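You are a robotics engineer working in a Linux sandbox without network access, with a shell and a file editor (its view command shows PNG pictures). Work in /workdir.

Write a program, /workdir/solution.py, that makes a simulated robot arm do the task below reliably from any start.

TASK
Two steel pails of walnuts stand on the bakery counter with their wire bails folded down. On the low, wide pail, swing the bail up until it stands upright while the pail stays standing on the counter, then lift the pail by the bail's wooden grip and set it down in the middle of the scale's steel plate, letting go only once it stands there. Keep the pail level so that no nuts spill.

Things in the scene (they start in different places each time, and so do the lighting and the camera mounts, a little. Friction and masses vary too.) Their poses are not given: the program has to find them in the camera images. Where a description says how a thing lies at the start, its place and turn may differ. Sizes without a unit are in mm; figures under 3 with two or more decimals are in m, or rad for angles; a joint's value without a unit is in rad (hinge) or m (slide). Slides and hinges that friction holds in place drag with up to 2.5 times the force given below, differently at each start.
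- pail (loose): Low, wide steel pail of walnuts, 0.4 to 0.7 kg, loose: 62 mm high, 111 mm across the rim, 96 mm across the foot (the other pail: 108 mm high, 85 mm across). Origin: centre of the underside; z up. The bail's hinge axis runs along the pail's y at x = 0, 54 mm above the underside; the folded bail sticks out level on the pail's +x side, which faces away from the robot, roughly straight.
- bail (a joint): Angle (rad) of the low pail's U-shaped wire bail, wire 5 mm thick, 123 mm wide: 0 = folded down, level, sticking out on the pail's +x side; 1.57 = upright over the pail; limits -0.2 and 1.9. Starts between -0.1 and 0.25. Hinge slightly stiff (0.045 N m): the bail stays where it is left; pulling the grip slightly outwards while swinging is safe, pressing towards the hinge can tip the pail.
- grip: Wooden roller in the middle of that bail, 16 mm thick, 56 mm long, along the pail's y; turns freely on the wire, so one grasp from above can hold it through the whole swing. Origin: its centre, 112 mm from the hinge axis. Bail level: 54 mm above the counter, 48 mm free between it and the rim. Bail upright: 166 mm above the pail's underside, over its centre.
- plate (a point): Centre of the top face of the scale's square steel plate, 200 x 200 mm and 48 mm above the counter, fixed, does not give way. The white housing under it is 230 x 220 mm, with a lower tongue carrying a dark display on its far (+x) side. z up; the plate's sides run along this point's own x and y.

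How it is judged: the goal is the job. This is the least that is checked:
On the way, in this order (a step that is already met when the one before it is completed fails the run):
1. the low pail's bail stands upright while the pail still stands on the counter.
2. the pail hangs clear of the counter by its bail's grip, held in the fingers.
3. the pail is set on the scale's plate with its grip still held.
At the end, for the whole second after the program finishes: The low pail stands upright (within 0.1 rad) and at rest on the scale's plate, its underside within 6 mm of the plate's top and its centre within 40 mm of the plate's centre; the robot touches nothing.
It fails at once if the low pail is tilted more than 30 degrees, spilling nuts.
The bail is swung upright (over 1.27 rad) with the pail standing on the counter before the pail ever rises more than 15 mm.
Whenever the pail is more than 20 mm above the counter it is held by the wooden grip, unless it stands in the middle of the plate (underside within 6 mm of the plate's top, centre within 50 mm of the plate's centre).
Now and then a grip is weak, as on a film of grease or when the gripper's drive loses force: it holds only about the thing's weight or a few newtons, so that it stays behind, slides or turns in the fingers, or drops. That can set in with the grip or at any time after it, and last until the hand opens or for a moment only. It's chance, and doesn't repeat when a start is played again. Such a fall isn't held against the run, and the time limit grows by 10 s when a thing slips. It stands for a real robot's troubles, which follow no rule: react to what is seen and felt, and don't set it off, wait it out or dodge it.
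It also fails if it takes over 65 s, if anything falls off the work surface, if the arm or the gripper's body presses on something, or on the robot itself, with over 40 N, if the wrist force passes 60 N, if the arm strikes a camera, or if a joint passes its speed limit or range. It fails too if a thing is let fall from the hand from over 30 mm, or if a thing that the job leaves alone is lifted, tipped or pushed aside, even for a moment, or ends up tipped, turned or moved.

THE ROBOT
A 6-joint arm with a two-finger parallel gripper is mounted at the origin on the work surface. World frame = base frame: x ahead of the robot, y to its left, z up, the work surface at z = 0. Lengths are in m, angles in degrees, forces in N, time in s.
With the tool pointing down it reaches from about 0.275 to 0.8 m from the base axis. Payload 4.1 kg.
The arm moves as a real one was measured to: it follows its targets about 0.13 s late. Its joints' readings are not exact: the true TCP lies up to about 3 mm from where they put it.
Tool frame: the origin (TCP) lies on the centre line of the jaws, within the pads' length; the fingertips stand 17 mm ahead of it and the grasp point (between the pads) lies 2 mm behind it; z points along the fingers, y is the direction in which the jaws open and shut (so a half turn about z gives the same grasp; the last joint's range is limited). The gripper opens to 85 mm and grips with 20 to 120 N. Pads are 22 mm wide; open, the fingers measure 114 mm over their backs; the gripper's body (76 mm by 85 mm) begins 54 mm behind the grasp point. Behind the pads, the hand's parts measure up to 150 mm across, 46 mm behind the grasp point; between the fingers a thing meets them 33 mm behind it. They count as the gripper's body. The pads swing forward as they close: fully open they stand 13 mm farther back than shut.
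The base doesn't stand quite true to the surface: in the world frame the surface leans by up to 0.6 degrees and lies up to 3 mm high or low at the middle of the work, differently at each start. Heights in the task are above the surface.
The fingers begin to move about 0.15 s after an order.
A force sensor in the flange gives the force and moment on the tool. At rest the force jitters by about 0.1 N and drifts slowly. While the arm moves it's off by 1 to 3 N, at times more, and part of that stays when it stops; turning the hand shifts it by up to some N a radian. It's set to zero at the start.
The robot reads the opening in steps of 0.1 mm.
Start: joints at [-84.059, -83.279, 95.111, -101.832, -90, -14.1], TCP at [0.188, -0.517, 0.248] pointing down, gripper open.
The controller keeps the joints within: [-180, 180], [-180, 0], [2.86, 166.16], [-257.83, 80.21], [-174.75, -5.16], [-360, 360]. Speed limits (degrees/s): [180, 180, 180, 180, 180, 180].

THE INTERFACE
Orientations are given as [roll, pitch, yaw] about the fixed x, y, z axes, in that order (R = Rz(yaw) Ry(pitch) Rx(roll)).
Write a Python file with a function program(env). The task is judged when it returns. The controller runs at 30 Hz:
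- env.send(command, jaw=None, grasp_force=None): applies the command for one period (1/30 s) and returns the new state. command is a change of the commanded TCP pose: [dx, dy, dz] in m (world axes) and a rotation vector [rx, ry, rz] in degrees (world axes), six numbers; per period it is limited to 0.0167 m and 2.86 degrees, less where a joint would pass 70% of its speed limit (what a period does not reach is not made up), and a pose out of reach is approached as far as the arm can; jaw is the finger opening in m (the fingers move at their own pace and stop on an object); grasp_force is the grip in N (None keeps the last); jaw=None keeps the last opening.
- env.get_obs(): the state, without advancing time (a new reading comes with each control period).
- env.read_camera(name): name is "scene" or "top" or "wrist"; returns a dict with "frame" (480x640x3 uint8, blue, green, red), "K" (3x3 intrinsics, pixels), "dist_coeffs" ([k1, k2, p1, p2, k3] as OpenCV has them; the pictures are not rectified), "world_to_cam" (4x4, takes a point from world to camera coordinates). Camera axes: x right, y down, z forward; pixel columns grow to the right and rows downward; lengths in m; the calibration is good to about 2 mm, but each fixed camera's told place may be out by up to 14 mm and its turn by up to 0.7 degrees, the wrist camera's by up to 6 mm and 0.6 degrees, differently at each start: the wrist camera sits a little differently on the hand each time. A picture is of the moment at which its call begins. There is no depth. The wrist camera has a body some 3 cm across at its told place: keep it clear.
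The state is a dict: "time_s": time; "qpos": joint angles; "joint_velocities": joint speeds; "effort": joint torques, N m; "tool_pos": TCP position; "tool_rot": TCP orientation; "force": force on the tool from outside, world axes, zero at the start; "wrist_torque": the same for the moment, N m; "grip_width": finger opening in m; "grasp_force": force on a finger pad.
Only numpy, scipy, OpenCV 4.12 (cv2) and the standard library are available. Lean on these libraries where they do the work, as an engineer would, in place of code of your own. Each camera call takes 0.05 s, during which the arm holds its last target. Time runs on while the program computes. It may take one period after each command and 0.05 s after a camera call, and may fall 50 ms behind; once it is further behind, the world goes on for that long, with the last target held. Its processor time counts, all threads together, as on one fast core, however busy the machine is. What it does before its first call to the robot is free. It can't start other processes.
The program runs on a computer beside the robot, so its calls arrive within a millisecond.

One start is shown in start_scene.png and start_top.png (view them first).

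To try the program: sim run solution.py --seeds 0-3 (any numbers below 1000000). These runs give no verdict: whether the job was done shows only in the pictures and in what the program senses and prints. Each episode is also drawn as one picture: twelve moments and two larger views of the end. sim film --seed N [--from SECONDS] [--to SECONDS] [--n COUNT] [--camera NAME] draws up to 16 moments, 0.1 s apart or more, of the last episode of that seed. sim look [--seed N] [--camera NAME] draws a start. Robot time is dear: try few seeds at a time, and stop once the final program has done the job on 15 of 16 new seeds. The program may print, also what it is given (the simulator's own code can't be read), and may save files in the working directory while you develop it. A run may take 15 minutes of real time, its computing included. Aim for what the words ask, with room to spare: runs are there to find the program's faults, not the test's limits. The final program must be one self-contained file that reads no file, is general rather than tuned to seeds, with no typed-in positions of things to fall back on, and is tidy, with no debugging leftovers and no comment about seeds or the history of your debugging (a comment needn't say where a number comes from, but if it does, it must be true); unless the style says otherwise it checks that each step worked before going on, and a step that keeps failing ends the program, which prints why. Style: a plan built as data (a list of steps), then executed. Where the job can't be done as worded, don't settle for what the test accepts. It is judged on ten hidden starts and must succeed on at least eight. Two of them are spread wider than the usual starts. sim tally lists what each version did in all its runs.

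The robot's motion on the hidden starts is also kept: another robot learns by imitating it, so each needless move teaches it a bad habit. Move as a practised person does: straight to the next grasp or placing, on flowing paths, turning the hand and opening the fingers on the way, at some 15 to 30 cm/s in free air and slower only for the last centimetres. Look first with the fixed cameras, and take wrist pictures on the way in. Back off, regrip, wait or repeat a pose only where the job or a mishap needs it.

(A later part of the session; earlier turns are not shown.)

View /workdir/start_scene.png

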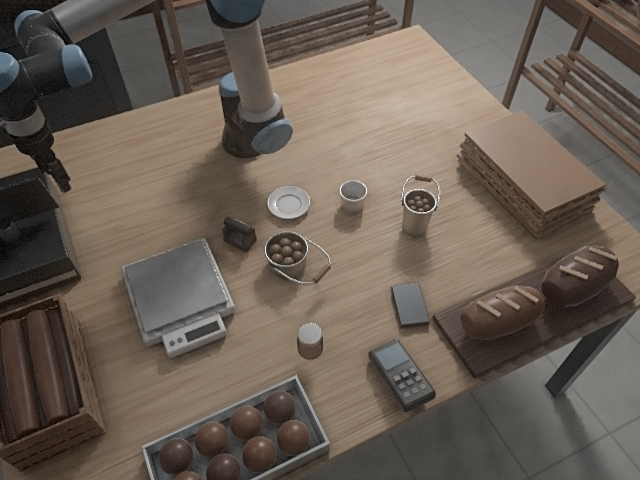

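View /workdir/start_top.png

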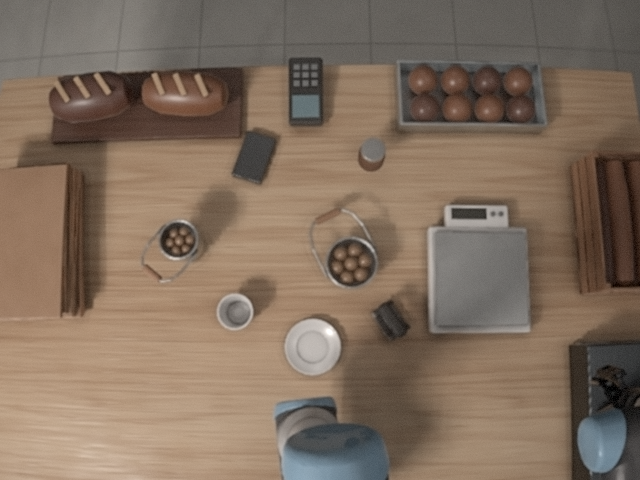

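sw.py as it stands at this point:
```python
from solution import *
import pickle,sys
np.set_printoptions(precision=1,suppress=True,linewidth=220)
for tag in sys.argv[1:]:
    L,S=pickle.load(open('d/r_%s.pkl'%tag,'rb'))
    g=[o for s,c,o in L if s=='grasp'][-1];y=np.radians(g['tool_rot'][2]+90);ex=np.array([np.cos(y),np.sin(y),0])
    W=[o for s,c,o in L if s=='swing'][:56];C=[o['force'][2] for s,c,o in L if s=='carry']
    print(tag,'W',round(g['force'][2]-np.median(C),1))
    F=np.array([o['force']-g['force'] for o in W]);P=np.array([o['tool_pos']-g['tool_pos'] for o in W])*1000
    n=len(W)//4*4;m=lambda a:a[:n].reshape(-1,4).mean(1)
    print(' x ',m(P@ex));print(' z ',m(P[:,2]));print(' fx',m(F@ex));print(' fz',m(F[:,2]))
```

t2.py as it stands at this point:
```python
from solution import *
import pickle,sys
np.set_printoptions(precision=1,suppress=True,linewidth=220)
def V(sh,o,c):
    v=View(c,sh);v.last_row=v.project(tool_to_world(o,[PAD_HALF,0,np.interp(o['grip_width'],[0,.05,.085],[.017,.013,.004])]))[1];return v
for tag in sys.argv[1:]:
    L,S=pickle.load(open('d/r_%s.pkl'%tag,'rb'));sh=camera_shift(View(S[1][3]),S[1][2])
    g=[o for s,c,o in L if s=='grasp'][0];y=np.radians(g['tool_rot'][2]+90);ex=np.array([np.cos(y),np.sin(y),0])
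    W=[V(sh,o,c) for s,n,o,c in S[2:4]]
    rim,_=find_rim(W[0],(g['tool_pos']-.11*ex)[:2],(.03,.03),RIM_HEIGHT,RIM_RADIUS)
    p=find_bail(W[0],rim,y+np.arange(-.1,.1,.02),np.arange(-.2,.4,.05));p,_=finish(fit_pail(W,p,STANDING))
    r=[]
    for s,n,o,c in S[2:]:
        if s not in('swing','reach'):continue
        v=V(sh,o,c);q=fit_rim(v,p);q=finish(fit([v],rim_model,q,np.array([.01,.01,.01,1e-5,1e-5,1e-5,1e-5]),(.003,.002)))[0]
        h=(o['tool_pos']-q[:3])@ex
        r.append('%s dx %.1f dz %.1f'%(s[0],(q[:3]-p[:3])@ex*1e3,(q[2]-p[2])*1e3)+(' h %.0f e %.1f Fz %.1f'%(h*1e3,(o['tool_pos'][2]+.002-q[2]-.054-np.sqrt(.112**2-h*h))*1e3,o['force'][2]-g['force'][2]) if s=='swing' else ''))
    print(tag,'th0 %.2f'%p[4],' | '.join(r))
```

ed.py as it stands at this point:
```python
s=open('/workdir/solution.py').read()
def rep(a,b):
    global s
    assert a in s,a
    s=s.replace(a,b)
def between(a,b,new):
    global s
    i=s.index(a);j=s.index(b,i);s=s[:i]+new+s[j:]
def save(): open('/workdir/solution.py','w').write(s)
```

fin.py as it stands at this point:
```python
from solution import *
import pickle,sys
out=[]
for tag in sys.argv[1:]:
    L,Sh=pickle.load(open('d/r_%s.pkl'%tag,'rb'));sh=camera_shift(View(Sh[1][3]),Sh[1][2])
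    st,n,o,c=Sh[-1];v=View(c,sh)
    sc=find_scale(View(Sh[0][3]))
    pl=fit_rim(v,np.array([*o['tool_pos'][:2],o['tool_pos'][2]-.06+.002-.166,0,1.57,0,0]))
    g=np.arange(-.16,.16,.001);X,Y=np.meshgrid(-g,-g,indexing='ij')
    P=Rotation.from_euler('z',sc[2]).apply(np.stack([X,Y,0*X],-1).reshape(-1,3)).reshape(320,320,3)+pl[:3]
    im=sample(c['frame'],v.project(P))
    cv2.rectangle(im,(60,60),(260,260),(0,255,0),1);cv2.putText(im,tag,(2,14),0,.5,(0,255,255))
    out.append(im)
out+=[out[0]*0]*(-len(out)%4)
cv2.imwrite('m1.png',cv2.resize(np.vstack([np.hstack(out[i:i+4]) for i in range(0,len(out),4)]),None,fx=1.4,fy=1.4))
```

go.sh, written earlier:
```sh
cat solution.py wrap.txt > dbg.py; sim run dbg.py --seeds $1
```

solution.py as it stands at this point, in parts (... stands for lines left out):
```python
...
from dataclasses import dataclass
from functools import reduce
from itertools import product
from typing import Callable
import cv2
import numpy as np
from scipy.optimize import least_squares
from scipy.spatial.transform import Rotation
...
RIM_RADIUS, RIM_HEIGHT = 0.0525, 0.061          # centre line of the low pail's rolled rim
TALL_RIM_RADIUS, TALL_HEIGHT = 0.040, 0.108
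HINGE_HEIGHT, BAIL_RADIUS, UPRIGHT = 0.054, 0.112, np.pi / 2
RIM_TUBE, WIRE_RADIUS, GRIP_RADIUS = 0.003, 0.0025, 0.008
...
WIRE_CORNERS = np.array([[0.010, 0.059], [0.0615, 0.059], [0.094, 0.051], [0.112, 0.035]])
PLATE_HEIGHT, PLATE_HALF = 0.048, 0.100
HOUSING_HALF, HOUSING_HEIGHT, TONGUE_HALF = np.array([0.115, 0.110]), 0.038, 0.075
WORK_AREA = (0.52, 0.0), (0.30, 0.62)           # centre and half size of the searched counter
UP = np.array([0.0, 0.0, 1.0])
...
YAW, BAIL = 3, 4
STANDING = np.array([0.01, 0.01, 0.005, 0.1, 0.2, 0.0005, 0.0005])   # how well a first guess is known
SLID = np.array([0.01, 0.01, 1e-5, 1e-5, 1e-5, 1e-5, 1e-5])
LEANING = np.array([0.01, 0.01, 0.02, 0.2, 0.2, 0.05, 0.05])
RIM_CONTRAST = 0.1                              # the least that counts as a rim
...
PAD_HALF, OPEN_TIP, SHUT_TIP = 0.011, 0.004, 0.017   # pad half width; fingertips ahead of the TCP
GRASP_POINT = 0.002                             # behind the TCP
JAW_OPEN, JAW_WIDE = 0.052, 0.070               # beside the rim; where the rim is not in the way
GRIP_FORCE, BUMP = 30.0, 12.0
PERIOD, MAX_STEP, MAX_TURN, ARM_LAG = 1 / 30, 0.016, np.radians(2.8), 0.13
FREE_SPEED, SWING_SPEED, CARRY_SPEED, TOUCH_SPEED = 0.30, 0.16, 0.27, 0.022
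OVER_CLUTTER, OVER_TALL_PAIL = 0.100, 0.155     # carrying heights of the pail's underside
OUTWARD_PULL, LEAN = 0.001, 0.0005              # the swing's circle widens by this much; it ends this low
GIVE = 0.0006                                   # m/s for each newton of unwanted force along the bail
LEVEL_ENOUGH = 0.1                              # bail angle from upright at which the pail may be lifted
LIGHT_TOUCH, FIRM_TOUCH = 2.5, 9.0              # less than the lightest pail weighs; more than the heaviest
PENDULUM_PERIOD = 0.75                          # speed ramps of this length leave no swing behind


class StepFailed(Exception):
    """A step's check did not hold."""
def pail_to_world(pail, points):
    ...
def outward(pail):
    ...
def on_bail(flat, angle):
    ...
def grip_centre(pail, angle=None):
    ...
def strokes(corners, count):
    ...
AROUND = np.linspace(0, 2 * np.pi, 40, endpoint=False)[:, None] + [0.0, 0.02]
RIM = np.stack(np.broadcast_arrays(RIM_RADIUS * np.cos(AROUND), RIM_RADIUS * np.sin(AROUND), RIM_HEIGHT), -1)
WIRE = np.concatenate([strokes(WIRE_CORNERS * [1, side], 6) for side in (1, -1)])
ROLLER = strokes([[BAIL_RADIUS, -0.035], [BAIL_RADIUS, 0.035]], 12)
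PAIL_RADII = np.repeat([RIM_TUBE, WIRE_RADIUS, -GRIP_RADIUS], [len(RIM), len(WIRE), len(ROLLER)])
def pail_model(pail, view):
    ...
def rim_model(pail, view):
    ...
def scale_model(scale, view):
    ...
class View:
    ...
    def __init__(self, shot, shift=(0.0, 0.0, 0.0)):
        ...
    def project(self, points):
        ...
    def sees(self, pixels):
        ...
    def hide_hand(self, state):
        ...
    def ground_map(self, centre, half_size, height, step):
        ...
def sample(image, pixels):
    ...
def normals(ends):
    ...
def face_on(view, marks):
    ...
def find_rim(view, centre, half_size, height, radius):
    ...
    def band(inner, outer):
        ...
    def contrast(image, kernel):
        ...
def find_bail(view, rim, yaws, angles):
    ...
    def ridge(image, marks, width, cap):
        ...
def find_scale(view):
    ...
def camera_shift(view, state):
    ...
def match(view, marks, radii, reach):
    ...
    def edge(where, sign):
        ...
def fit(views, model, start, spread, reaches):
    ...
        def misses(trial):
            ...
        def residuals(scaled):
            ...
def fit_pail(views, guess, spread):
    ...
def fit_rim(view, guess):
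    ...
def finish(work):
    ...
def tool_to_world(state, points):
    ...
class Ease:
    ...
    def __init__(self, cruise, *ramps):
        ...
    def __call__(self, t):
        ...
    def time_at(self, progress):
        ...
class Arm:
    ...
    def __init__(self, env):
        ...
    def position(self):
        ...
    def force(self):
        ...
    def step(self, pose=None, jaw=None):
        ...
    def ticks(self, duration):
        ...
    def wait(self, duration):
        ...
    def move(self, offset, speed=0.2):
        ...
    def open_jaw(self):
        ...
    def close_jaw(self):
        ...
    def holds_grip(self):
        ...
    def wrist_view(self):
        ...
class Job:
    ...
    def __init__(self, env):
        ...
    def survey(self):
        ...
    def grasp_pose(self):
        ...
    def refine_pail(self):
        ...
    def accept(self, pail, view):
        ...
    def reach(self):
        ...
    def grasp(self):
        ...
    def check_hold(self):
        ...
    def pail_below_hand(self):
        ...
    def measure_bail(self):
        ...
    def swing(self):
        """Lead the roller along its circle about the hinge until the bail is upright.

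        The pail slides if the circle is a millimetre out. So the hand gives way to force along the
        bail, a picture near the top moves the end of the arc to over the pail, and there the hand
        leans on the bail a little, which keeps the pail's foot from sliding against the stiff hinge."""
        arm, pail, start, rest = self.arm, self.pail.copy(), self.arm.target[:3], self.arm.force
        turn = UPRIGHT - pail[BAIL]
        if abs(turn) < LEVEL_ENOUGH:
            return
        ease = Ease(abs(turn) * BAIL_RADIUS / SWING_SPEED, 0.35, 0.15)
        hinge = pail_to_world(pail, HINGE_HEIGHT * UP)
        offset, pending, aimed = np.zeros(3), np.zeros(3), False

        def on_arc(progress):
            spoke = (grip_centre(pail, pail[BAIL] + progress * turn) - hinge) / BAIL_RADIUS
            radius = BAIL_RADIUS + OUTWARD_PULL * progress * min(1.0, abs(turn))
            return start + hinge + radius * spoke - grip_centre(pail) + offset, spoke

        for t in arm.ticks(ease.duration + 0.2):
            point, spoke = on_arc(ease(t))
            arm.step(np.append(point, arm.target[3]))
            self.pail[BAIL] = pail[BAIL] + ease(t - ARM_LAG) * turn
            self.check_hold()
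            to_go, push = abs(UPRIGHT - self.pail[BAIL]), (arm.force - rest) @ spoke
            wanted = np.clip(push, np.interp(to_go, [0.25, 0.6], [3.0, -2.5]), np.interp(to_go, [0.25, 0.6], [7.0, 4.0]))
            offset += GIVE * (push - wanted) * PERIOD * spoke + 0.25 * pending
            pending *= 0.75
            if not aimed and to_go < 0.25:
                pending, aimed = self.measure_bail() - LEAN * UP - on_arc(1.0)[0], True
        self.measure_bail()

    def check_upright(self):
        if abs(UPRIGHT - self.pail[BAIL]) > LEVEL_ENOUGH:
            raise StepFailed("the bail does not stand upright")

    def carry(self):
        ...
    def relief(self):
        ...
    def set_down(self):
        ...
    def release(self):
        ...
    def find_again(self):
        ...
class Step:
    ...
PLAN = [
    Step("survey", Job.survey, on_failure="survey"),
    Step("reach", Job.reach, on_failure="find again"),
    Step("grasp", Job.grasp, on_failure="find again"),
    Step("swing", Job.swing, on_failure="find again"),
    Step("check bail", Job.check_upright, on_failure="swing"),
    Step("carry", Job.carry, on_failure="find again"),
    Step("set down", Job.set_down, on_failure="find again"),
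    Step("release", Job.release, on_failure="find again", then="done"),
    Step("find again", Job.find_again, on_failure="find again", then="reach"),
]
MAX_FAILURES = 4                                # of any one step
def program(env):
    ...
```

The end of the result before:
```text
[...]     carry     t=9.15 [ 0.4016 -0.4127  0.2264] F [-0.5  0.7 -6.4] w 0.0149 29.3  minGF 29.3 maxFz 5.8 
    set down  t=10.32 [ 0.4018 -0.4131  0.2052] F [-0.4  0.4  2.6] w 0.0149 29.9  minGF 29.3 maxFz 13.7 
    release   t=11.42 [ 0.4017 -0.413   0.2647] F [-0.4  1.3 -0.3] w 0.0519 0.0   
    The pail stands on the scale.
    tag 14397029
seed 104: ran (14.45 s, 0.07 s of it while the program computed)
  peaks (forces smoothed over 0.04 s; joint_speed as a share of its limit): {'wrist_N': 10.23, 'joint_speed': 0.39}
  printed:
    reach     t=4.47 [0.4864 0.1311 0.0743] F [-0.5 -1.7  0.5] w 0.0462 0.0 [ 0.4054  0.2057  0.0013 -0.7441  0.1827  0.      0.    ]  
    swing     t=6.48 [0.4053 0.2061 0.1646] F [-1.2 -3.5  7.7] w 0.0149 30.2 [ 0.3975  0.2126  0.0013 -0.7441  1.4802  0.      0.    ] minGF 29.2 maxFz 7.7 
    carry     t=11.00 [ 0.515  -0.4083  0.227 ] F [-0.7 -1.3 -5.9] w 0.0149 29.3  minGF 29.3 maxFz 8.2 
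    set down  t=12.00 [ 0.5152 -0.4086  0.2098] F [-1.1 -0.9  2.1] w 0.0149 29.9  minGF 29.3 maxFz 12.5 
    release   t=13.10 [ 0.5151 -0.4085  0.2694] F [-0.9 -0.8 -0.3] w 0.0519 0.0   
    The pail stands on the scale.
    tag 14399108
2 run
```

```bash
cd /workdir; sed -i 's/\[:56\]//; s/4\*4/2*2/; s/-1,4/-1,2/' sw.py; python3 sw.py 14399108 14397029 14384902; sed -i 's/v.last_row=.*;return v/v.hide_hand(o);return v/' t2.py; python3 t2.py 14399108 14397029 14384902; sim film --seed 104 --from 5.0 --to 6.5 --n 16 --camera wrist
```

View /workdir/pics/part_1_104.png

```text
14399108 W 5.8
 x  [  -0.    -0.    -0.2   -0.5   -1.2   -2.5   -4.6   -7.8  -12.2  -17.6  -24.   -31.1  -39.1  -47.6  -56.8  -66.3  -76.2  -85.6  -97.9 -102.2 -106.  -108.7 -109.9 -110.3 -110.5]
 z  [ 0.   0.1  0.5  2.   5.1 10.  16.7 24.8 33.6 42.5 50.9 58.8 66.  72.4 78.  82.7 86.3 88.9 91.2 91.4 91.3 91.  90.9 90.9 90.9]
 fx [ 0.1  0.4  0.5  1.3  2.2  1.3  0.8  1.   2.   1.9  0.6  0.8  1.3  0.6 -0.1  0.8  0.7 -0.2  1.4  1.8  0.9  0.6  1.7  2.1  2.1]
 fz [-0.2 -1.7 -2.4 -2.8 -3.1 -2.9 -3.1 -3.6 -3.1 -3.4 -3.2 -4.6 -3.7 -3.5 -4.2 -3.7 -2.4 -3.8 -2.9 -3.3 -3.6 -2.9  2.1  5.5  6.6]
14397029 W 5.2
 x  [   0.    -0.    -0.2   -0.5   -1.4   -2.9   -5.4   -9.1  -13.9  -19.7  -26.4  -33.8  -42.   -50.8  -60.1  -69.8  -79.5  -90.9  -98.6 -102.3 -104.9 -106.3 -106.9 -106.9]
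 z  [ 0.   0.1  0.5  1.9  5.   9.8 16.3 24.2 32.8 41.4 49.5 57.1 63.9 70.  75.1 79.3 82.5 85.  86.1 86.1 85.8 85.4 84.9 84.8]
 fx [-0.2  0.4  1.   1.8  1.2 -0.3  0.1 -0.5 -0.7  1.   0.3 -0.   0.9  0.1  1.3 -0.7  0.2  0.1  1.4  1.1  1.6  0.4  0.  -0.2]
 fz [-0.1 -1.1 -1.8 -1.7 -2.6 -3.  -1.8 -1.6 -2.7 -2.1 -2.9 -2.1 -2.9 -3.2 -3.5 -3.8 -3.3 -2.4 -2.1 -2.4 -2.9 -4.4 -1.3  2.9]
14384902 W 5.8
 x  [   0.    -0.    -0.1   -0.3   -0.8   -1.6   -3.2   -5.6   -9.2  -13.9  -19.4  -25.8  -33.   -40.9  -49.4  -58.5  -68.   -77.8  -87.1  -99.4 -103.8 -108.2 -111.4 -113.2 -114.2 -114.6]
 z  [  0.    0.1   0.5   2.    5.1  10.   16.8  25.2  34.4  43.6  52.6  61.1  69.   76.1  82.5  88.1  92.8  96.5  99.1 101.3 101.7 101.8 101.7 101.5 101.1 100.8]
 fx [0.4 0.7 1.2 1.8 1.1 0.8 1.  1.3 0.5 0.7 0.4 0.9 0.8 0.4 1.1 1.3 0.6 1.1 1.  0.7 2.1 1.3 1.4 1.2 1.2 1.8]
 fz [-0.4 -1.6 -1.9 -2.8 -3.  -2.7 -3.2 -2.6 -3.  -2.9 -3.1 -3.  -3.2 -3.  -3.6 -2.8 -1.5 -1.3 -1.6 -1.5 -2.  -2.4 -1.9 -3.1 -5.3 -2.8]
14399108 th0 0.18 r dx -0.2 dz 0.6 | r dx 0.2 dz -0.7 | s dx -0.8 dz 0.1 h 23 e 0.1 Fz -3.8 | s dx -10.2 dz 0.6 h 10 e -1.0 Fz 7.4
14397029 th0 0.23 r dx 0.5 dz 0.9 | r dx 0.0 dz 0.3 | s dx 2.6 dz 1.4 h 20 e -1.9 Fz -1.7 | s dx -3.6 dz 1.4 h 6 e -3.0 Fz 4.4
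14384902 th0 0.10 r dx -0.2 dz -0.3 | r dx -0.1 dz -0.4 | s dx -3.0 dz 1.7 h 25 e -0.7 Fz -0.6 | s dx -7.6 dz -0.1 h 4 e -0.6 Fz -1.9
picture: /workdir/pics/part_1_104.png
```

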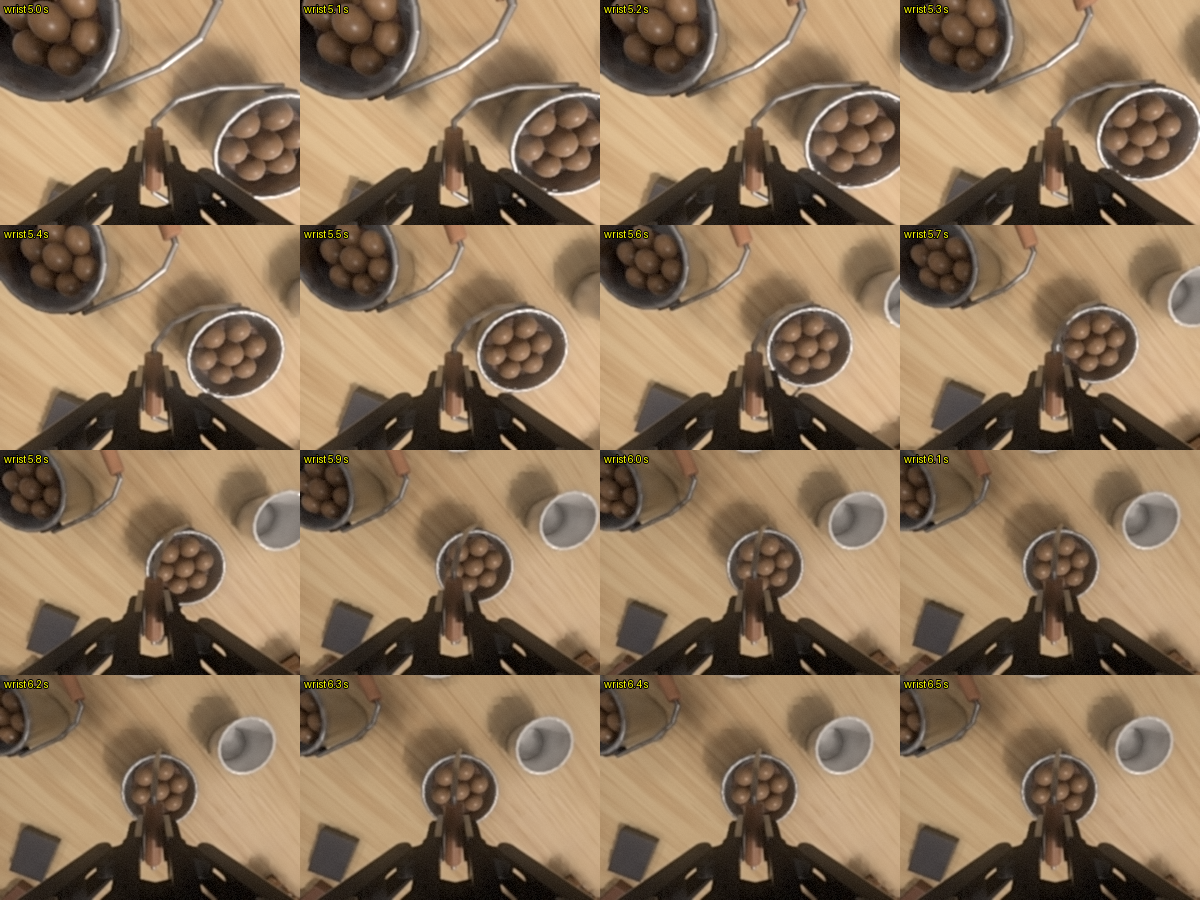

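```bash
cd /workdir; python3 - <<'E'
from ed import *
between("OUTWARD_PULL, LEAN","LEVEL_ENOUGH =",'''LEAN = 0.0006                                   # the swing ends this much below its circle
GIVE_PULL, GIVE_PUSH = 0.0012, 0.0005           # m/s for each newton of unwanted force along the bail
''')
rep("LEVEL_ENOUGH = 0.1 ","LEVEL_ENOUGH = 0.12")
between("        def on_arc","        self.measure_bail()\n\n",'''        def on_arc(progress):
            return grip_centre(pail, pail[BAIL] + progress * turn)

        for t in arm.ticks(ease.duration + 0.2):
            arm.step(np.append(start + on_arc(ease(t)) - on_arc(0.0) + offset, arm.target[3]))
            self.pail[BAIL] = pail[BAIL] + ease(t - ARM_LAG) * turn
            self.check_hold()
            to_go, spoke = abs(UPRIGHT - self.pail[BAIL]), (on_arc(ease(t)) - hinge) / BAIL_RADIUS
            push = (arm.force - rest) @ spoke
            least, most = np.interp(to_go, [0.2, 0.7], [2.5, -2.5]), np.interp(to_go, [0.2, 0.7], [6.0, 4.0])
            give = GIVE_PULL * min(push - least, 0.0) + GIVE_PUSH * max(push - most, 0.0)
            offset += give * PERIOD * spoke + 0.25 * pending
            pending *= 0.75
            if not aimed and to_go < 0.25:
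                end = start + on_arc(1.0) - on_arc(0.0) + offset
                pending, aimed = self.measure_bail() - LEAN * UP - end, True
''')
save()
E
sh go.sh 104 "" | grep -v picture; sh go.sh 108-113 "" | grep -v picture
```

```text
seed 104: ran (14.45 s, 0.07 s of it while the program computed)
  peaks (forces smoothed over 0.04 s; joint_speed as a share of its limit): {'wrist_N': 9.34, 'joint_speed': 0.39}
  printed:
    reach     t=4.47 [0.4864 0.1311 0.0743] F [-0.5 -1.7  0.5] w 0.0462 0.0 [ 0.4054  0.2057  0.0013 -0.7441  0.1827  0.      0.    ]  
    swing     t=6.48 [0.4049 0.2066 0.1649] F [-0.9 -2.4  8.2] w 0.0149 29.9 [ 0.404   0.2071  0.0013 -0.7441  1.5619  0.      0.    ] minGF 29.2 maxFz 8.7 
    carry     t=11.00 [ 0.5149 -0.4083  0.2274] F [-0.9 -1.1 -5.9] w 0.0149 29.3  minGF 29.2 maxFz 7.9 
    set down  t=12.00 [ 0.5152 -0.4086  0.21  ] F [-1.  -0.6  1.8] w 0.0149 29.9  minGF 29.3 maxFz 11.6 
    release   t=13.10 [ 0.5151 -0.4085  0.2696] F [-0.9 -0.8 -0.3] w 0.0519 0.0   
    The pail stands on the scale.
    tag 14449678
1 run
seed 108: ran (14.72 s, 0.13 s of it while the program computed)
  peaks (forces smoothed over 0.04 s; joint_speed as a share of its limit): {'wrist_N': 13.61, 'joint_speed': 0.31}
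  printed:
    reach     t=4.83 [0.5132 0.2308 0.0512] F [ 1.5 -0.9 -0.1] w 0.0462 0.0 [ 0.4018  0.2413  0.0017 -0.0935 -0.0291  0.0001 -0.0001]  
    swing     t=7.02 [0.3953 0.242  0.1673] F [ 2.4 -2.1  5.9] w 0.0149 29.8 [ 0.3898  0.2434  0.0017 -0.0935  1.5209  0.0001 -0.0001] minGF 29.2 maxFz 9.2 
    carry     t=11.30 [ 0.4073 -0.3238  0.23  ] F [ 0.7 -0.6 -6.4] w 0.0149 29.3  minGF 29.2 maxFz 5.6 
    set down  t=12.27 [ 0.4077 -0.3241  0.2131] F [ 1.9 -0.5  2.5] w 0.0149 30.0  minGF 29.3 maxFz 16.4 
    release   t=13.37 [ 0.4075 -0.324   0.2726] F [ 1.  -0.5 -0.6] w 0.0519 0.0   
    The pail stands on the scale.
    tag 14465252
seed 109: ran (11.55 s, 0.17 s of it while the program computed)
  peaks (forces smoothed over 0.04 s; joint_speed as a share of its limit): {'wrist_N': 9.64, 'joint_speed': 0.3}
  printed:
    reach     t=3.77 [ 0.5349 -0.165   0.053 ] F [0.3 0.5 0.3] w 0.0462 0.0 [ 0.4253 -0.1426  0.0027 -0.2014 -0.0205 -0.     -0.0001]  
    swing     t=5.95 [ 0.424  -0.1425  0.1664] F [1.5 1.9 7.4] w 0.0149 29.9 [ 0.4234 -0.143   0.0027 -0.2014  1.5664 -0.     -0.0001] minGF 29.2 maxFz 7.4 
    carry     t=8.43 [ 0.4906 -0.3736  0.2278] F [ 0.8  0.6 -4.9] w 0.0149 29.3  minGF 29.2 maxFz 7.4 
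    set down  t=9.10 [ 0.491  -0.3738  0.2174] F [1.6 0.3 2.2] w 0.0149 29.9  minGF 29.3 maxFz 11.2 
    release   t=10.20 [ 0.4909 -0.3739  0.277 ] F [ 0.2  0.3 -0.5] w 0.0519 0.0   
    The pail stands on the scale.
    tag 14463765
seed 110: ran (12.3 s, 0.15 s of it while the program computed)
  peaks (forces smoothed over 0.04 s; joint_speed as a share of its limit): {'wrist_N': 13.65, 'joint_speed': 0.24}
  printed:
    reach     t=4.28 [ 0.6408 -0.0049  0.0677] F [-0.6 -0.8  0. ] w 0.0462 0.0 [ 0.5304 -0.0143 -0.0012  0.0849  0.1449 -0.     -0.0001]  
    swing     t=6.33 [ 0.5262 -0.0148  0.1638] F [0.5 1.2 6.3] w 0.0149 29.8 [ 0.525  -0.0153 -0.0012  0.0849  1.5591 -0.     -0.0001] minGF 29.2 maxFz 7.0 
    carry     t=8.82 [ 0.4457 -0.2339  0.2288] F [-1.5 -1.  -4.4] w 0.0149 29.3  minGF 29.2 maxFz 6.6 
    set down  t=9.85 [ 0.446  -0.234   0.2105] F [0.2 0.4 2.6] w 0.0149 29.9  minGF 29.3 maxFz 16.3 
    release   t=10.95 [ 0.4459 -0.2341  0.2701] F [-0.4 -1.3  0. ] w 0.0519 0.0   
    The pail stands on the scale.
    tag 14463966
seed 111: ran (14.95 s)
  peaks (forces smoothed over 0.04 s; joint_speed as a share of its limit): {'wrist_N': 8.39, 'joint_speed': 0.25}
  printed:
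    reach     t=5.03 [0.5873 0.3197 0.0583] F [ 0.6 -0.2  1.1] w 0.0506 0.0 [ 0.4848  0.2749 -0.0003  0.4118  0.0516  0.     -0.0001]  
    swing     t=7.18 [0.4832 0.2743 0.1641] F [0.5 1.8 7.3] w 0.0149 29.8 [ 0.4823  0.2736 -0.0003  0.4118  1.5606  0.     -0.0001] minGF 29.2 maxFz 7.9 
    carry     t=11.70 [ 0.5311 -0.3523  0.2286] F [ 0.3 -0.5 -5.6] w 0.0149 29.3  minGF 29.2 maxFz 7.7 
    set down  t=12.50 [ 0.5314 -0.3525  0.215 ] F [0.4 0.8 1.3] w 0.0149 30.0  minGF 29.3 maxFz 9.9 
    release   t=13.60 [ 0.5314 -0.3526  0.2746] F [0.4 0.4 0.4] w 0.0519 0.0   
    The pail stands on the scale.
    tag 14467535
seed 112: ran (15.03 s, 0.08 s of it while the program computed)
  peaks (forces smoothed over 0.04 s; joint_speed as a share of its limit): {'wrist_N': 12.46, 'joint_speed': 0.3}
  printed:
    reach     t=4.95 [0.6202 0.2457 0.0638] F [ 0.1 -1.5 -0.1] w 0.0506 0.0 [ 0.5159  0.2825 -0.0065 -0.3385  0.1551 -0.     -0.    ]  
    swing     t=7.03 [0.5186 0.2816 0.1533] F [ 0.8 -2.1  4.6] w 0.0151 29.9 [ 0.5075  0.2847 -0.0065 -0.3385  1.4678 -0.     -0.    ] minGF 29.2 maxFz 4.6 
    carry     t=11.48 [ 0.4699 -0.313   0.2233] F [ 0.4 -0.4 -5.3] w 0.0151 29.3  minGF 29.3 maxFz 5.5 
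    set down  t=12.58 [ 0.4703 -0.3133  0.204 ] F [ 1.2 -0.6  2.3] w 0.0151 29.9  minGF 29.3 maxFz 14.2 
    release   t=13.68 [ 0.4702 -0.3133  0.2635] F [ 0.2 -1.2  0.1] w 0.0519 0.0   
    The pail stands on the scale.
    tag 14481355
seed 113: ran (15.65 s)
  peaks (forces smoothed over 0.04 s; joint_speed as a share of its limit): {'wrist_N': 9.71, 'joint_speed': 0.28}
  printed:
    reach     t=5.13 [0.5084 0.3615 0.0526] F [-0.5 -0.1  0.5] w 0.0506 0.0 [ 0.402   0.3271  0.0031  0.3127 -0.0313 -0.     -0.0001]  
    swing     t=7.35 [0.3966 0.3254 0.1689] F [1.4 0.9 3.9] w 0.0149 29.6 [ 0.3955  0.3257  0.0031  0.3127  1.5621 -0.     -0.0001] minGF 29.2 maxFz 9.7 
    carry     t=12.30 [ 0.5411 -0.4081  0.23  ] F [ 0.4 -0.2 -4.8] w 0.0149 29.3  minGF 29.2 maxFz 3.4 
    set down  t=13.20 [ 0.5414 -0.4082  0.2146] F [0.1 1.  1.7] w 0.0149 30.0  minGF 29.3 maxFz 11.0 
    release   t=14.30 [ 0.5414 -0.4083  0.2742] F [-0.5  0.1  1.1] w 0.0519 0.0   
    The pail stands on the scale.
    tag 14480024
6 run
```

```bash
cd /workdir; python3 sw.py 14481355 14465252 14480024 14463966; python3 t2.py 14481355 14465252 14480024 14463966 14467535 14463765; python3 fin.py 14481355 14465252 14480024 14463966 14467535 14463765 14449678 14397029
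```

View /workdir/m1.png

```text
14481355 W 5.0
 x  [  -0.    -0.    -0.2   -0.5   -1.2   -2.4   -4.4   -7.5  -11.7  -16.8  -23.   -29.9  -37.6  -45.9  -54.8  -64.3  -74.   -83.6  -96.6 -100.9 -104.4 -106.7 -107.8 -108.1 -108. ]
 z  [-0.   0.   0.5  1.9  5.   9.9 16.5 24.7 33.6 42.6 51.2 59.2 66.6 73.2 78.9 83.7 87.6 90.4 92.7 93.  92.7 92.2 91.5 90.9 90.5]
 fx [ 0.4  1.2  0.4  0.3  0.9  0.5 -0.3  0.7  0.   0.4  0.5  0.9 -0.3 -0.3  0.1  0.6 -0.4  0.5  0.3  0.7  1.1  0.5  0.6  1.2  0.3]
 fz [ 0.1 -0.8 -1.4 -1.9 -1.9 -1.7 -1.7 -1.4 -2.2 -2.3 -1.3 -1.2 -1.2 -2.1 -1.1 -2.8 -4.4 -2.6 -1.5 -2.6 -2.8 -4.7 -3.6 -2.5  3.3]
14465252 W 5.7
 x  [   0.    -0.    -0.    -0.    -0.1   -0.4   -1.1   -2.6   -5.    -8.5  -12.9  -18.2  -24.4  -31.4  -39.1  -47.4  -56.4  -65.8  -75.5  -85.   -97.8 -102.8 -108.3 -112.9 -115.8 -117.4 -118.1]
 z  [  0.    0.1   0.5   2.    5.2  10.2  17.2  25.8  35.3  45.1  54.7  63.9  72.5  80.5  87.8  94.4 100.1 105.  108.9 111.7 114.3 115.  115.8 116.3 116.6 116.8 116.8]
 fx [0.2 0.8 1.4 1.2 1.3 1.4 1.5 2.7 1.2 0.4 2.5 2.2 2.5 1.3 2.  1.2 1.7 1.9 2.  3.4 2.2 2.6 2.6 1.9 1.8 2.2 1.8]
 fz [ 0.  -1.4 -1.5 -2.  -2.9 -2.8 -2.8 -2.9 -2.6 -1.4 -1.7 -1.8 -1.7 -1.2 -1.9 -1.9 -1.6 -1.3 -1.1  0.5  1.5  5.   8.1  6.5  6.   5.7  5.7]
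14480024 W 7.2
 x  [  -0.    -0.    -0.    -0.    -0.1   -0.4   -1.1   -2.6   -5.    -8.4  -12.8  -18.2  -24.3  -31.3  -39.   -47.3  -56.2  -65.7  -75.4  -84.8  -97.4 -102.3 -107.8 -112.4 -115.2 -116.6 -117.3]
 z  [  0.    0.    0.5   2.    5.1  10.2  17.1  25.7  35.3  45.1  54.8  63.9  72.6  80.7  88.   94.6 100.4 105.3 109.2 112.2 115.2 115.9 116.5 116.9 117.1 117.2 117.2]
 fx [-0.2  0.5  1.   0.3  1.9  1.2  1.3  2.   2.3  2.5  0.7  1.1  1.2  1.6  2.   1.6  2.6  2.2  2.8  3.5  1.9  2.1  1.2  1.2  1.2  0.8  1.5]
 fz [ 0.1 -1.1 -2.1 -3.5 -3.  -3.  -1.8 -1.5 -2.6 -1.  -1.2 -0.9 -0.8 -1.6 -1.  -1.9 -1.   0.4  0.5  3.   6.2  8.2  8.2  5.3  3.3  3.3  3.2]
14463966 W 4.3
 x  [  -0.    -0.    -0.2   -0.5   -1.1   -2.2   -4.2   -7.1  -11.2  -16.2  -22.2  -29.   -36.5  -44.8  -53.6  -62.9  -72.6  -82.2  -93.2 -100.8 -105.4 -109.7 -112.5 -114.  -114.7]
 z  [ 0.   0.   0.5  1.9  5.   9.9 16.6 24.8 33.8 42.8 51.5 59.6 67.1 73.8 79.6 84.7 88.7 91.8 94.3 95.6 96.1 96.4 96.6 96.7 96.7]
 fx [0.2 1.  1.3 2.5 2.6 2.5 1.9 2.5 2.6 2.6 3.  3.4 1.4 2.  4.  3.4 3.6 2.4 1.6 2.6 2.5 2.  1.8 2.1 2.2]
 fz [ 0.4 -0.7 -1.5 -2.  -2.3 -2.4 -2.  -2.7 -1.6 -0.9 -1.5 -1.4 -0.3 -0.8 -1.1 -0.3 -0.5 -0.7  2.4  4.1  6.3  6.8  5.8  5.4  5.7]
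14481355 th0 0.15 r dx -0.3 dz 0.0 | r dx -0.1 dz -0.2 | s dx 3.8 dz 3.0 h 21 e -4.7 Fz -1.8 | s dx -8.1 dz 2.1 h 11 e -5.9 Fz 4.7
14465252 th0 -0.03 r dx -0.1 dz 0.1 | r dx 0.2 dz 0.1 | s dx -7.6 dz 0.7 h 32 e 1.4 Fz 1.1 | s dx -12.1 dz 1.0 h 6 e 1.0 Fz 6.2
14480024 th0 -0.03 r dx -0.6 dz -1.0 | r dx -0.2 dz -0.4 | s dx -6.2 dz 0.2 h 31 e 1.7 Fz 4.7 | s dx -6.6 dz 0.5 h 1 e 1.3 Fz 3.5
14463966 th0 0.14 r dx -0.4 dz -0.3 | r dx -1.2 dz -2.2 | s dx -5.1 dz -0.5 h 27 e 1.5 Fz 1.0 | s dx -5.4 dz -0.6 h 1 e 1.5 Fz 6.3
14467535 th0 0.05 r dx -0.2 dz -0.7 | r dx -0.4 dz -0.6 | s dx -2.1 dz 1.2 h 28 e -0.8 Fz 0.5 | s dx -3.0 dz -0.7 h 1 e 1.1 Fz 6.2
14463765 th0 -0.02 r dx -1.2 dz -2.6 | r dx -1.0 dz -1.5 | s dx -2.0 dz -1.0 h 26 e 1.1 Fz 0.6 | s dx -2.0 dz -0.1 h 1 e -0.2 Fz 6.9
```

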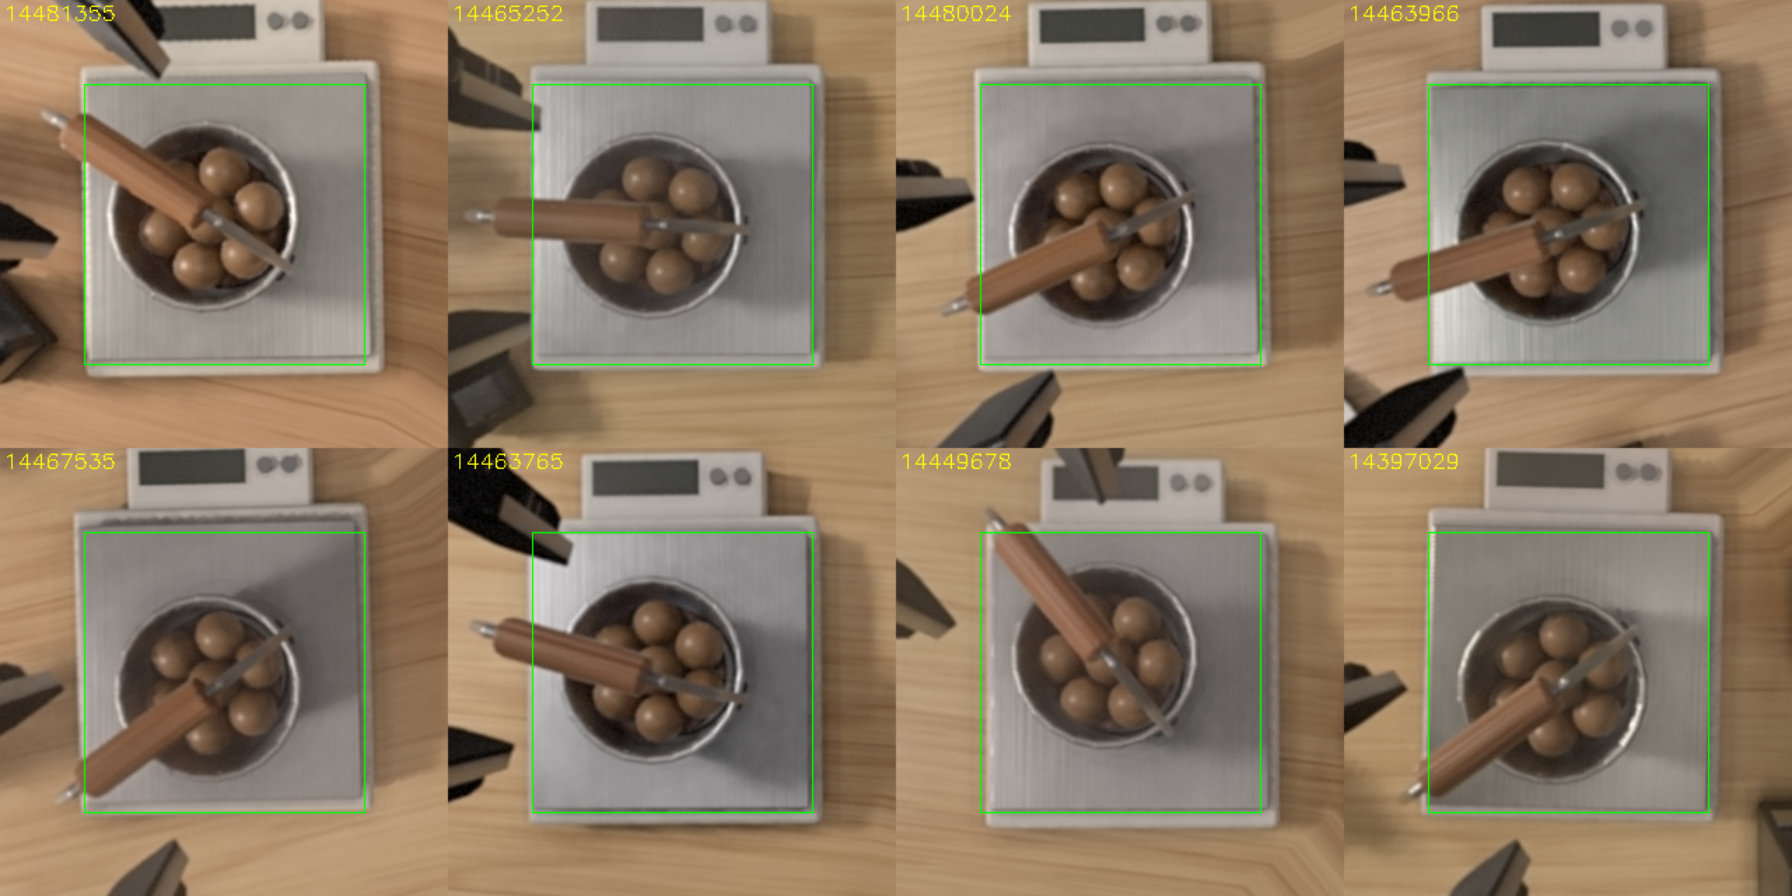

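```bash
cd /workdir; sed -i "s/^tags=.*/tags='14481355 14465252 14480024 14463966 14467535 14463765'.split()/" t3.py; python3 t3.py
```

View /workdir/m1.png

```text
14481355 [ 0.169 -0.     0.167  0.155] 0.94 Fz -1.9 [ 3.   -2.   -1.76]
14465252 [-0.045 -0.1   -0.035 -0.029] 0.89 Fz 0.4 [-1.  2.  4.]
14480024 [-0.047  0.05  -0.031 -0.031] 0.86 Fz 3.9 [ 0.   -6.24 -2.  ]
14463966 [0.136 0.15  0.137 0.144] 0.97 Fz 0.9 [-0.24  2.76 -2.48]
14467535 [0.048 0.05  0.052 0.052] 0.89 Fz 0.3 [ 0.76  0.76 -0.24]
14463765 [-0.02  -0.05  -0.004 -0.019] 0.94 Fz 0.6 [ 5.   -2.48 -1.52]
[[-0.237  1.042  1.76   0.129  0.489  1.86 ]
 [-1.631  1.778  1.844  0.847  0.502  0.103]] [0.841 0.574] [0.787 1.171]
```

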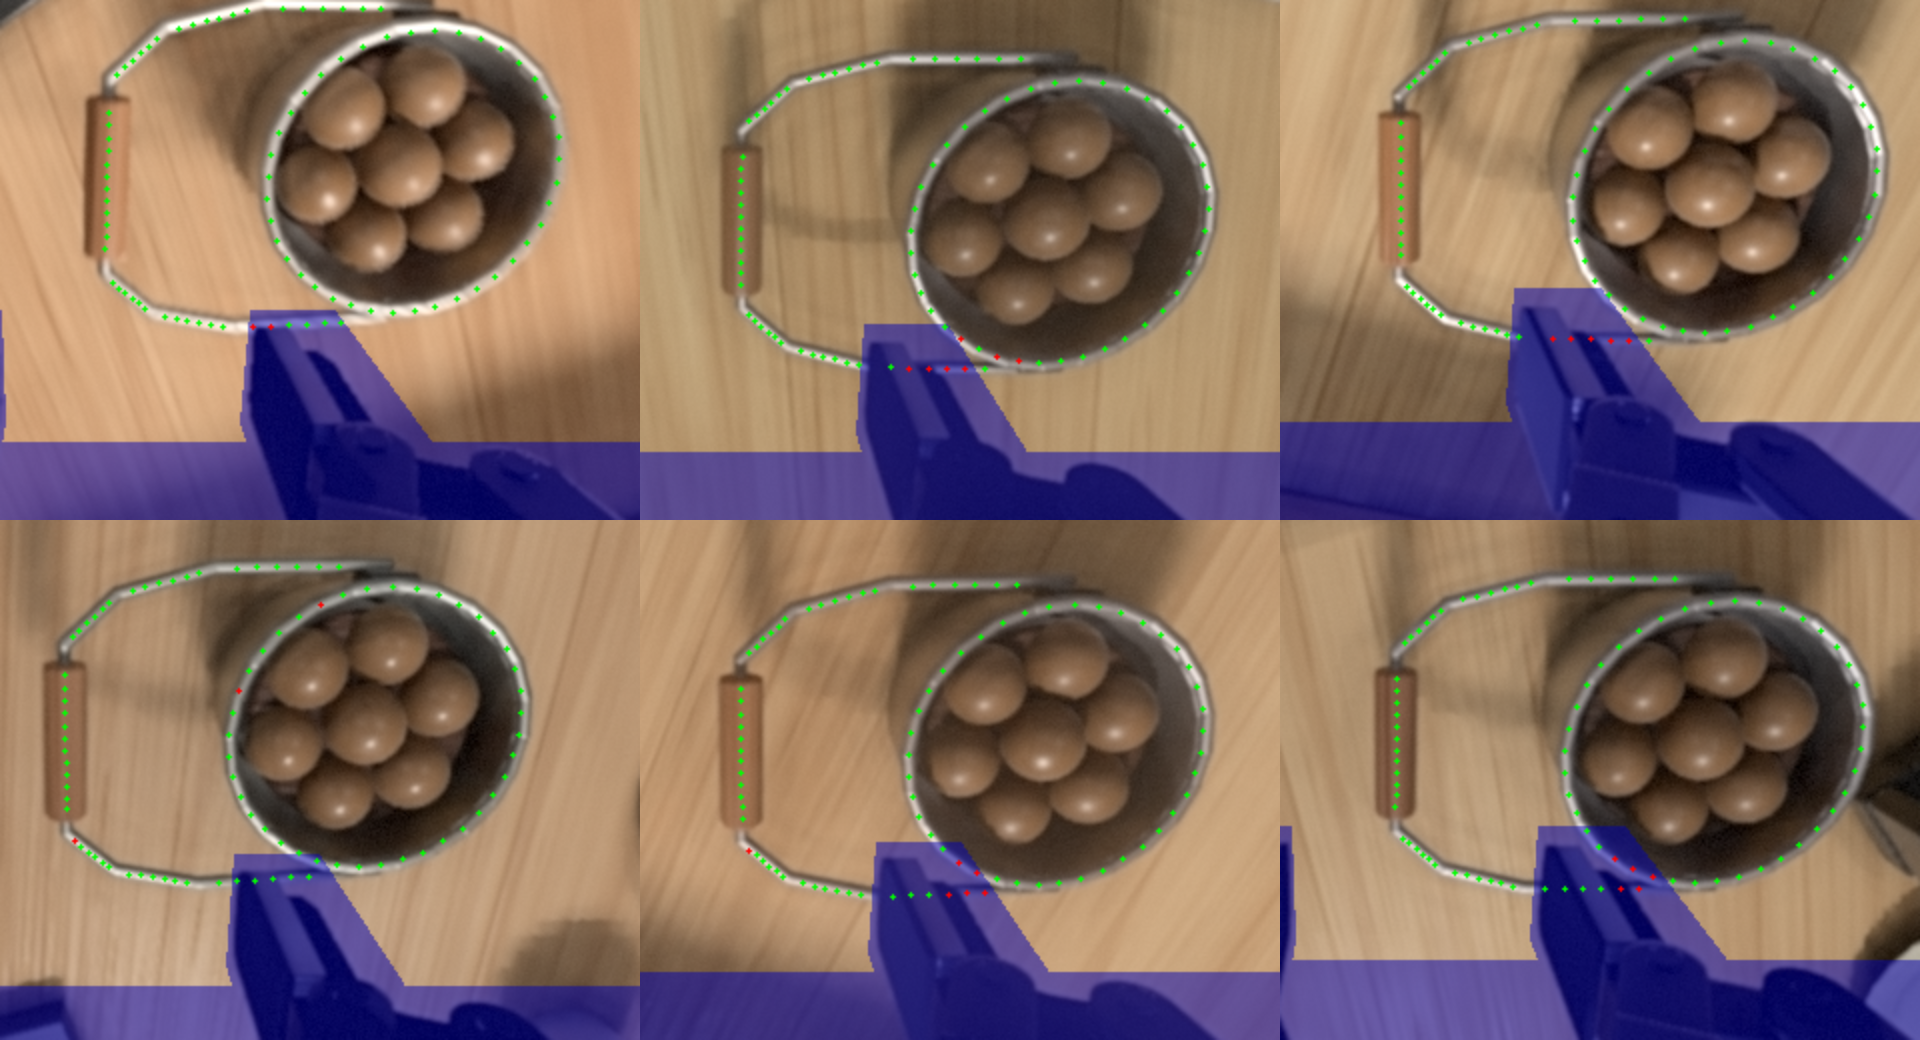

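```bash
cd /workdir; python3 - <<'E'
from ed import *
rep("        offset, pending, aimed = np.zeros(3), np.zeros(3), False\n","""        offset, pending = np.zeros(3), np.zeros(3)
        looks = [(0.7, 0.0), (0.25, LEAN)] if abs(turn) > 0.9 else [(0.25, LEAN)]   # (angle to go, lean)
""")
between("            if not aimed and","        self.measure_bail()\n\n","""            if looks and to_go < looks[0][0]:
                end = start + on_arc(1.0) - on_arc(0.0) + offset
                pending = self.measure_bail() - looks.pop(0)[1] * UP - end
""")
rep("""bail, a picture near the top moves the end of the arc to over the pail, and there the hand
        leans on""","""bail, pictures on the way up centre the circle on the pail anew, and at the top the hand
        leans on""")
save()
E
for s in 108 112-113 100; do sh go.sh $s "" | grep -E "seed.*ran|stopped|swing|reach|fail|tag|peaks"; done
```

```text
seed 108: ran (14.63 s)
  peaks (forces smoothed over 0.04 s; joint_speed as a share of its limit): {'wrist_N': 13.75, 'joint_speed': 0.31}
    reach     t=4.70 [0.5132 0.2307 0.0513] F [ 1.  -1.2 -0.1] w 0.0462 0.0 [ 0.4018  0.2412  0.0017 -0.0939 -0.0277  0.     -0.0001]  
    swing     t=6.93 [0.3962 0.2419 0.1676] F [ 2.3 -1.9  7.1] w 0.0149 29.8 [ 0.3954  0.2427  0.0017 -0.0939  1.5628  0.     -0.0001] minGF 29.2 maxFz 7.5 
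    tag 14529684
seed 112: ran (15.0 s)
  peaks (forces smoothed over 0.04 s; joint_speed as a share of its limit): {'wrist_N': 12.85, 'joint_speed': 0.3}
    reach     t=4.87 [0.6202 0.2457 0.0637] F [ 0.3 -0.5  0.3] w 0.0506 0.0 [ 0.5159  0.2825 -0.0065 -0.3382  0.1545 -0.     -0.    ]  
    swing     t=7.00 [0.5182 0.2818 0.1531] F [ 0.2 -2.5  6.7] w 0.0151 30.0 [ 0.507   0.2848 -0.0065 -0.3382  1.4677 -0.     -0.    ] minGF 29.2 maxFz 6.7 
    tag 14546346
seed 113: ran (15.67 s)
  peaks (forces smoothed over 0.04 s; joint_speed as a share of its limit): {'wrist_N': 9.18, 'joint_speed': 0.28}
    reach     t=5.13 [0.5084 0.3615 0.0526] F [-0.5 -0.1  0.5] w 0.0506 0.0 [ 0.402   0.3271  0.0031  0.3127 -0.0313 -0.     -0.0001]  
    swing     t=7.40 [0.3981 0.3259 0.1687] F [1.1 0.7 8.9] w 0.0149 30.2 [ 0.3971  0.3261  0.0031  0.3127  1.563  -0.     -0.0001] minGF 29.2 maxFz 10.0 
    tag 14544798
seed 100: ran (14.38 s, 0.08 s of it while the program computed)
  peaks (forces smoothed over 0.04 s; joint_speed as a share of its limit): {'wrist_N': 13.62, 'joint_speed': 0.3}
    reach     t=4.68 [0.6092 0.197  0.0622] F [-1.   0.4  0.6] w 0.0462 0.0 [ 0.5024  0.229  -0.0008 -0.291   0.093  -0.0001  0.    ]  
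    swing     t=6.82 [0.4985 0.2303 0.1619] F [-2.2 -0.8  3.5] w 0.0149 29.9 [ 0.4882  0.2315 -0.0008 -0.291   1.4793 -0.0001  0.    ] minGF 29.2 maxFz 3.5 
    tag 14564305
```

```bash
cd /workdir; python3 sw.py 14546346 14564305 14544798; python3 t2.py 14546346 14564305 14544798 14529684
```

```text
14546346 W 5.3
 x  [  -0.    -0.    -0.2   -0.5   -1.2   -2.4   -4.4   -7.5  -11.7  -16.9  -23.   -29.9  -37.6  -48.6  -58.   -65.7  -74.9  -84.4  -97.5 -101.8 -105.2 -107.5 -108.5 -108.7 -108.5]
 z  [-0.   0.   0.5  1.9  5.   9.9 16.5 24.7 33.6 42.6 51.2 59.3 66.6 75.  81.  84.4 87.7 90.4 92.6 92.8 92.5 91.9 91.2 90.7 90.4]
 fx [-0.1  0.4  0.2  0.2 -0.3 -0.8  0.4 -1.4  0.2 -0.7 -0.2 -0.7  0.5 -0.4  0.3  0.2  0.1 -0.2 -0.1  0.2  0.6  0.2  0.2  0.3  0.3]
 fz [-0.5 -1.2 -2.  -2.1 -2.6 -2.6 -2.3 -1.3 -1.8 -2.5 -2.6 -2.1 -1.6 -1.8 -2.6 -2.7 -4.3 -3.7 -2.1 -2.5 -3.3 -5.3 -4.2 -0.4  4.7]
14564305 W 5.4
 x  [   0.    -0.    -0.1   -0.3   -0.8   -1.7   -3.2   -5.8   -9.3  -14.   -19.6  -26.   -33.2  -41.1  -54.2  -60.9  -70.1  -80.2  -90.1 -102.8 -107.1 -110.9 -113.5 -115.  -115.6 -115.7]
 z  [  0.    0.    0.5   2.    5.1  10.   16.8  25.2  34.3  43.6  52.5  60.9  68.7  75.8  85.3  89.   93.1  97.   99.8 102.1 102.4 102.3 101.9 101.3 100.7 100.4]
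 fx [-0.4  0.3  1.2  0.9  0.8  0.6  1.1  0.9  1.1  0.7  1.4  0.9  0.2  0.9  0.3  1.8  0.7  1.2  0.8  0.9  1.4  0.7  1.2  0.8  1.   0.1]
 fz [ 0.  -1.2 -1.4 -2.7 -2.3 -2.6 -2.5 -2.6 -2.2 -1.4 -2.5 -2.6 -2.1 -3.2 -2.  -2.3 -2.1 -1.3 -1.3 -1.7 -1.7 -1.7 -2.3 -4.5 -4.5  1.4]
14544798 W 7.2
 x  [  -0.    -0.    -0.    -0.    -0.1   -0.4   -1.1   -2.6   -5.    -8.4  -12.8  -18.2  -24.3  -31.3  -39.   -50.   -59.4  -67.5  -77.5  -87.6 -101.1 -105.9 -110.1 -113.2 -114.9 -115.6 -115.9]
 z  [  0.    0.    0.5   2.    5.1  10.2  17.1  25.7  35.3  45.1  54.8  63.9  72.6  80.7  88.   96.4 102.4 106.4 110.4 113.6 116.3 116.8 116.9 117.  117.  117.  117. ]
 fx [-0.2  0.5  1.   0.3  1.9  1.2  1.3  2.   2.3  2.5  0.7  1.1  1.2  1.6  2.   0.4  3.2  3.1  2.6  2.  -0.4  0.1  0.4  0.8  1.2  1.2  1.7]
 fz [ 0.1 -1.1 -2.1 -3.5 -3.  -3.  -1.8 -1.5 -2.6 -1.  -1.2 -0.9 -0.8 -1.6 -1.  -1.6 -0.7 -0.  -1.2 -2.1 -3.5 -1.2  3.8  6.   7.3  8.7  8.1]
14546346 th0 0.16 r dx -0.2 dz 0.2 | r dx 0.0 dz 0.1 | s dx 0.5 dz 3.1 h 66 e -4.5 Fz -1.4 | s dx 3.1 dz 3.2 h 21 e -5.1 Fz -3.2 | s dx -8.9 dz 0.8 h 11 e -4.7 Fz 6.8
14564305 th0 0.10 r dx -0.1 dz -0.1 | r dx -0.2 dz -0.6 | s dx -2.6 dz 2.7 h 71 e -1.6 Fz -2.7 | s dx -3.9 dz 1.9 h 23 e -0.7 Fz 0.2 | s dx -14.5 dz -0.0 h 10 e -0.8 Fz 3.6
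14544798 th0 -0.03 r dx -0.6 dz -1.0 | r dx -0.2 dz -0.4 | s dx -4.3 dz -1.1 h 71 e 4.3 Fz -0.7 | s dx -4.8 dz -0.5 h 27 e 2.6 Fz -1.1 | s dx -5.0 dz 0.1 h 1 e 1.5 Fz 8.5
14529684 th0 -0.03 r dx -0.2 dz 0.0 | r dx -0.1 dz -0.4 | s dx -3.3 dz -0.4 h 70 e 2.8 Fz -0.1 | s dx -6.4 dz -0.3 h 29 e 2.7 Fz -0.0 | s dx -6.6 dz 0.4 h 1 e 1.8 Fz 6.9
```

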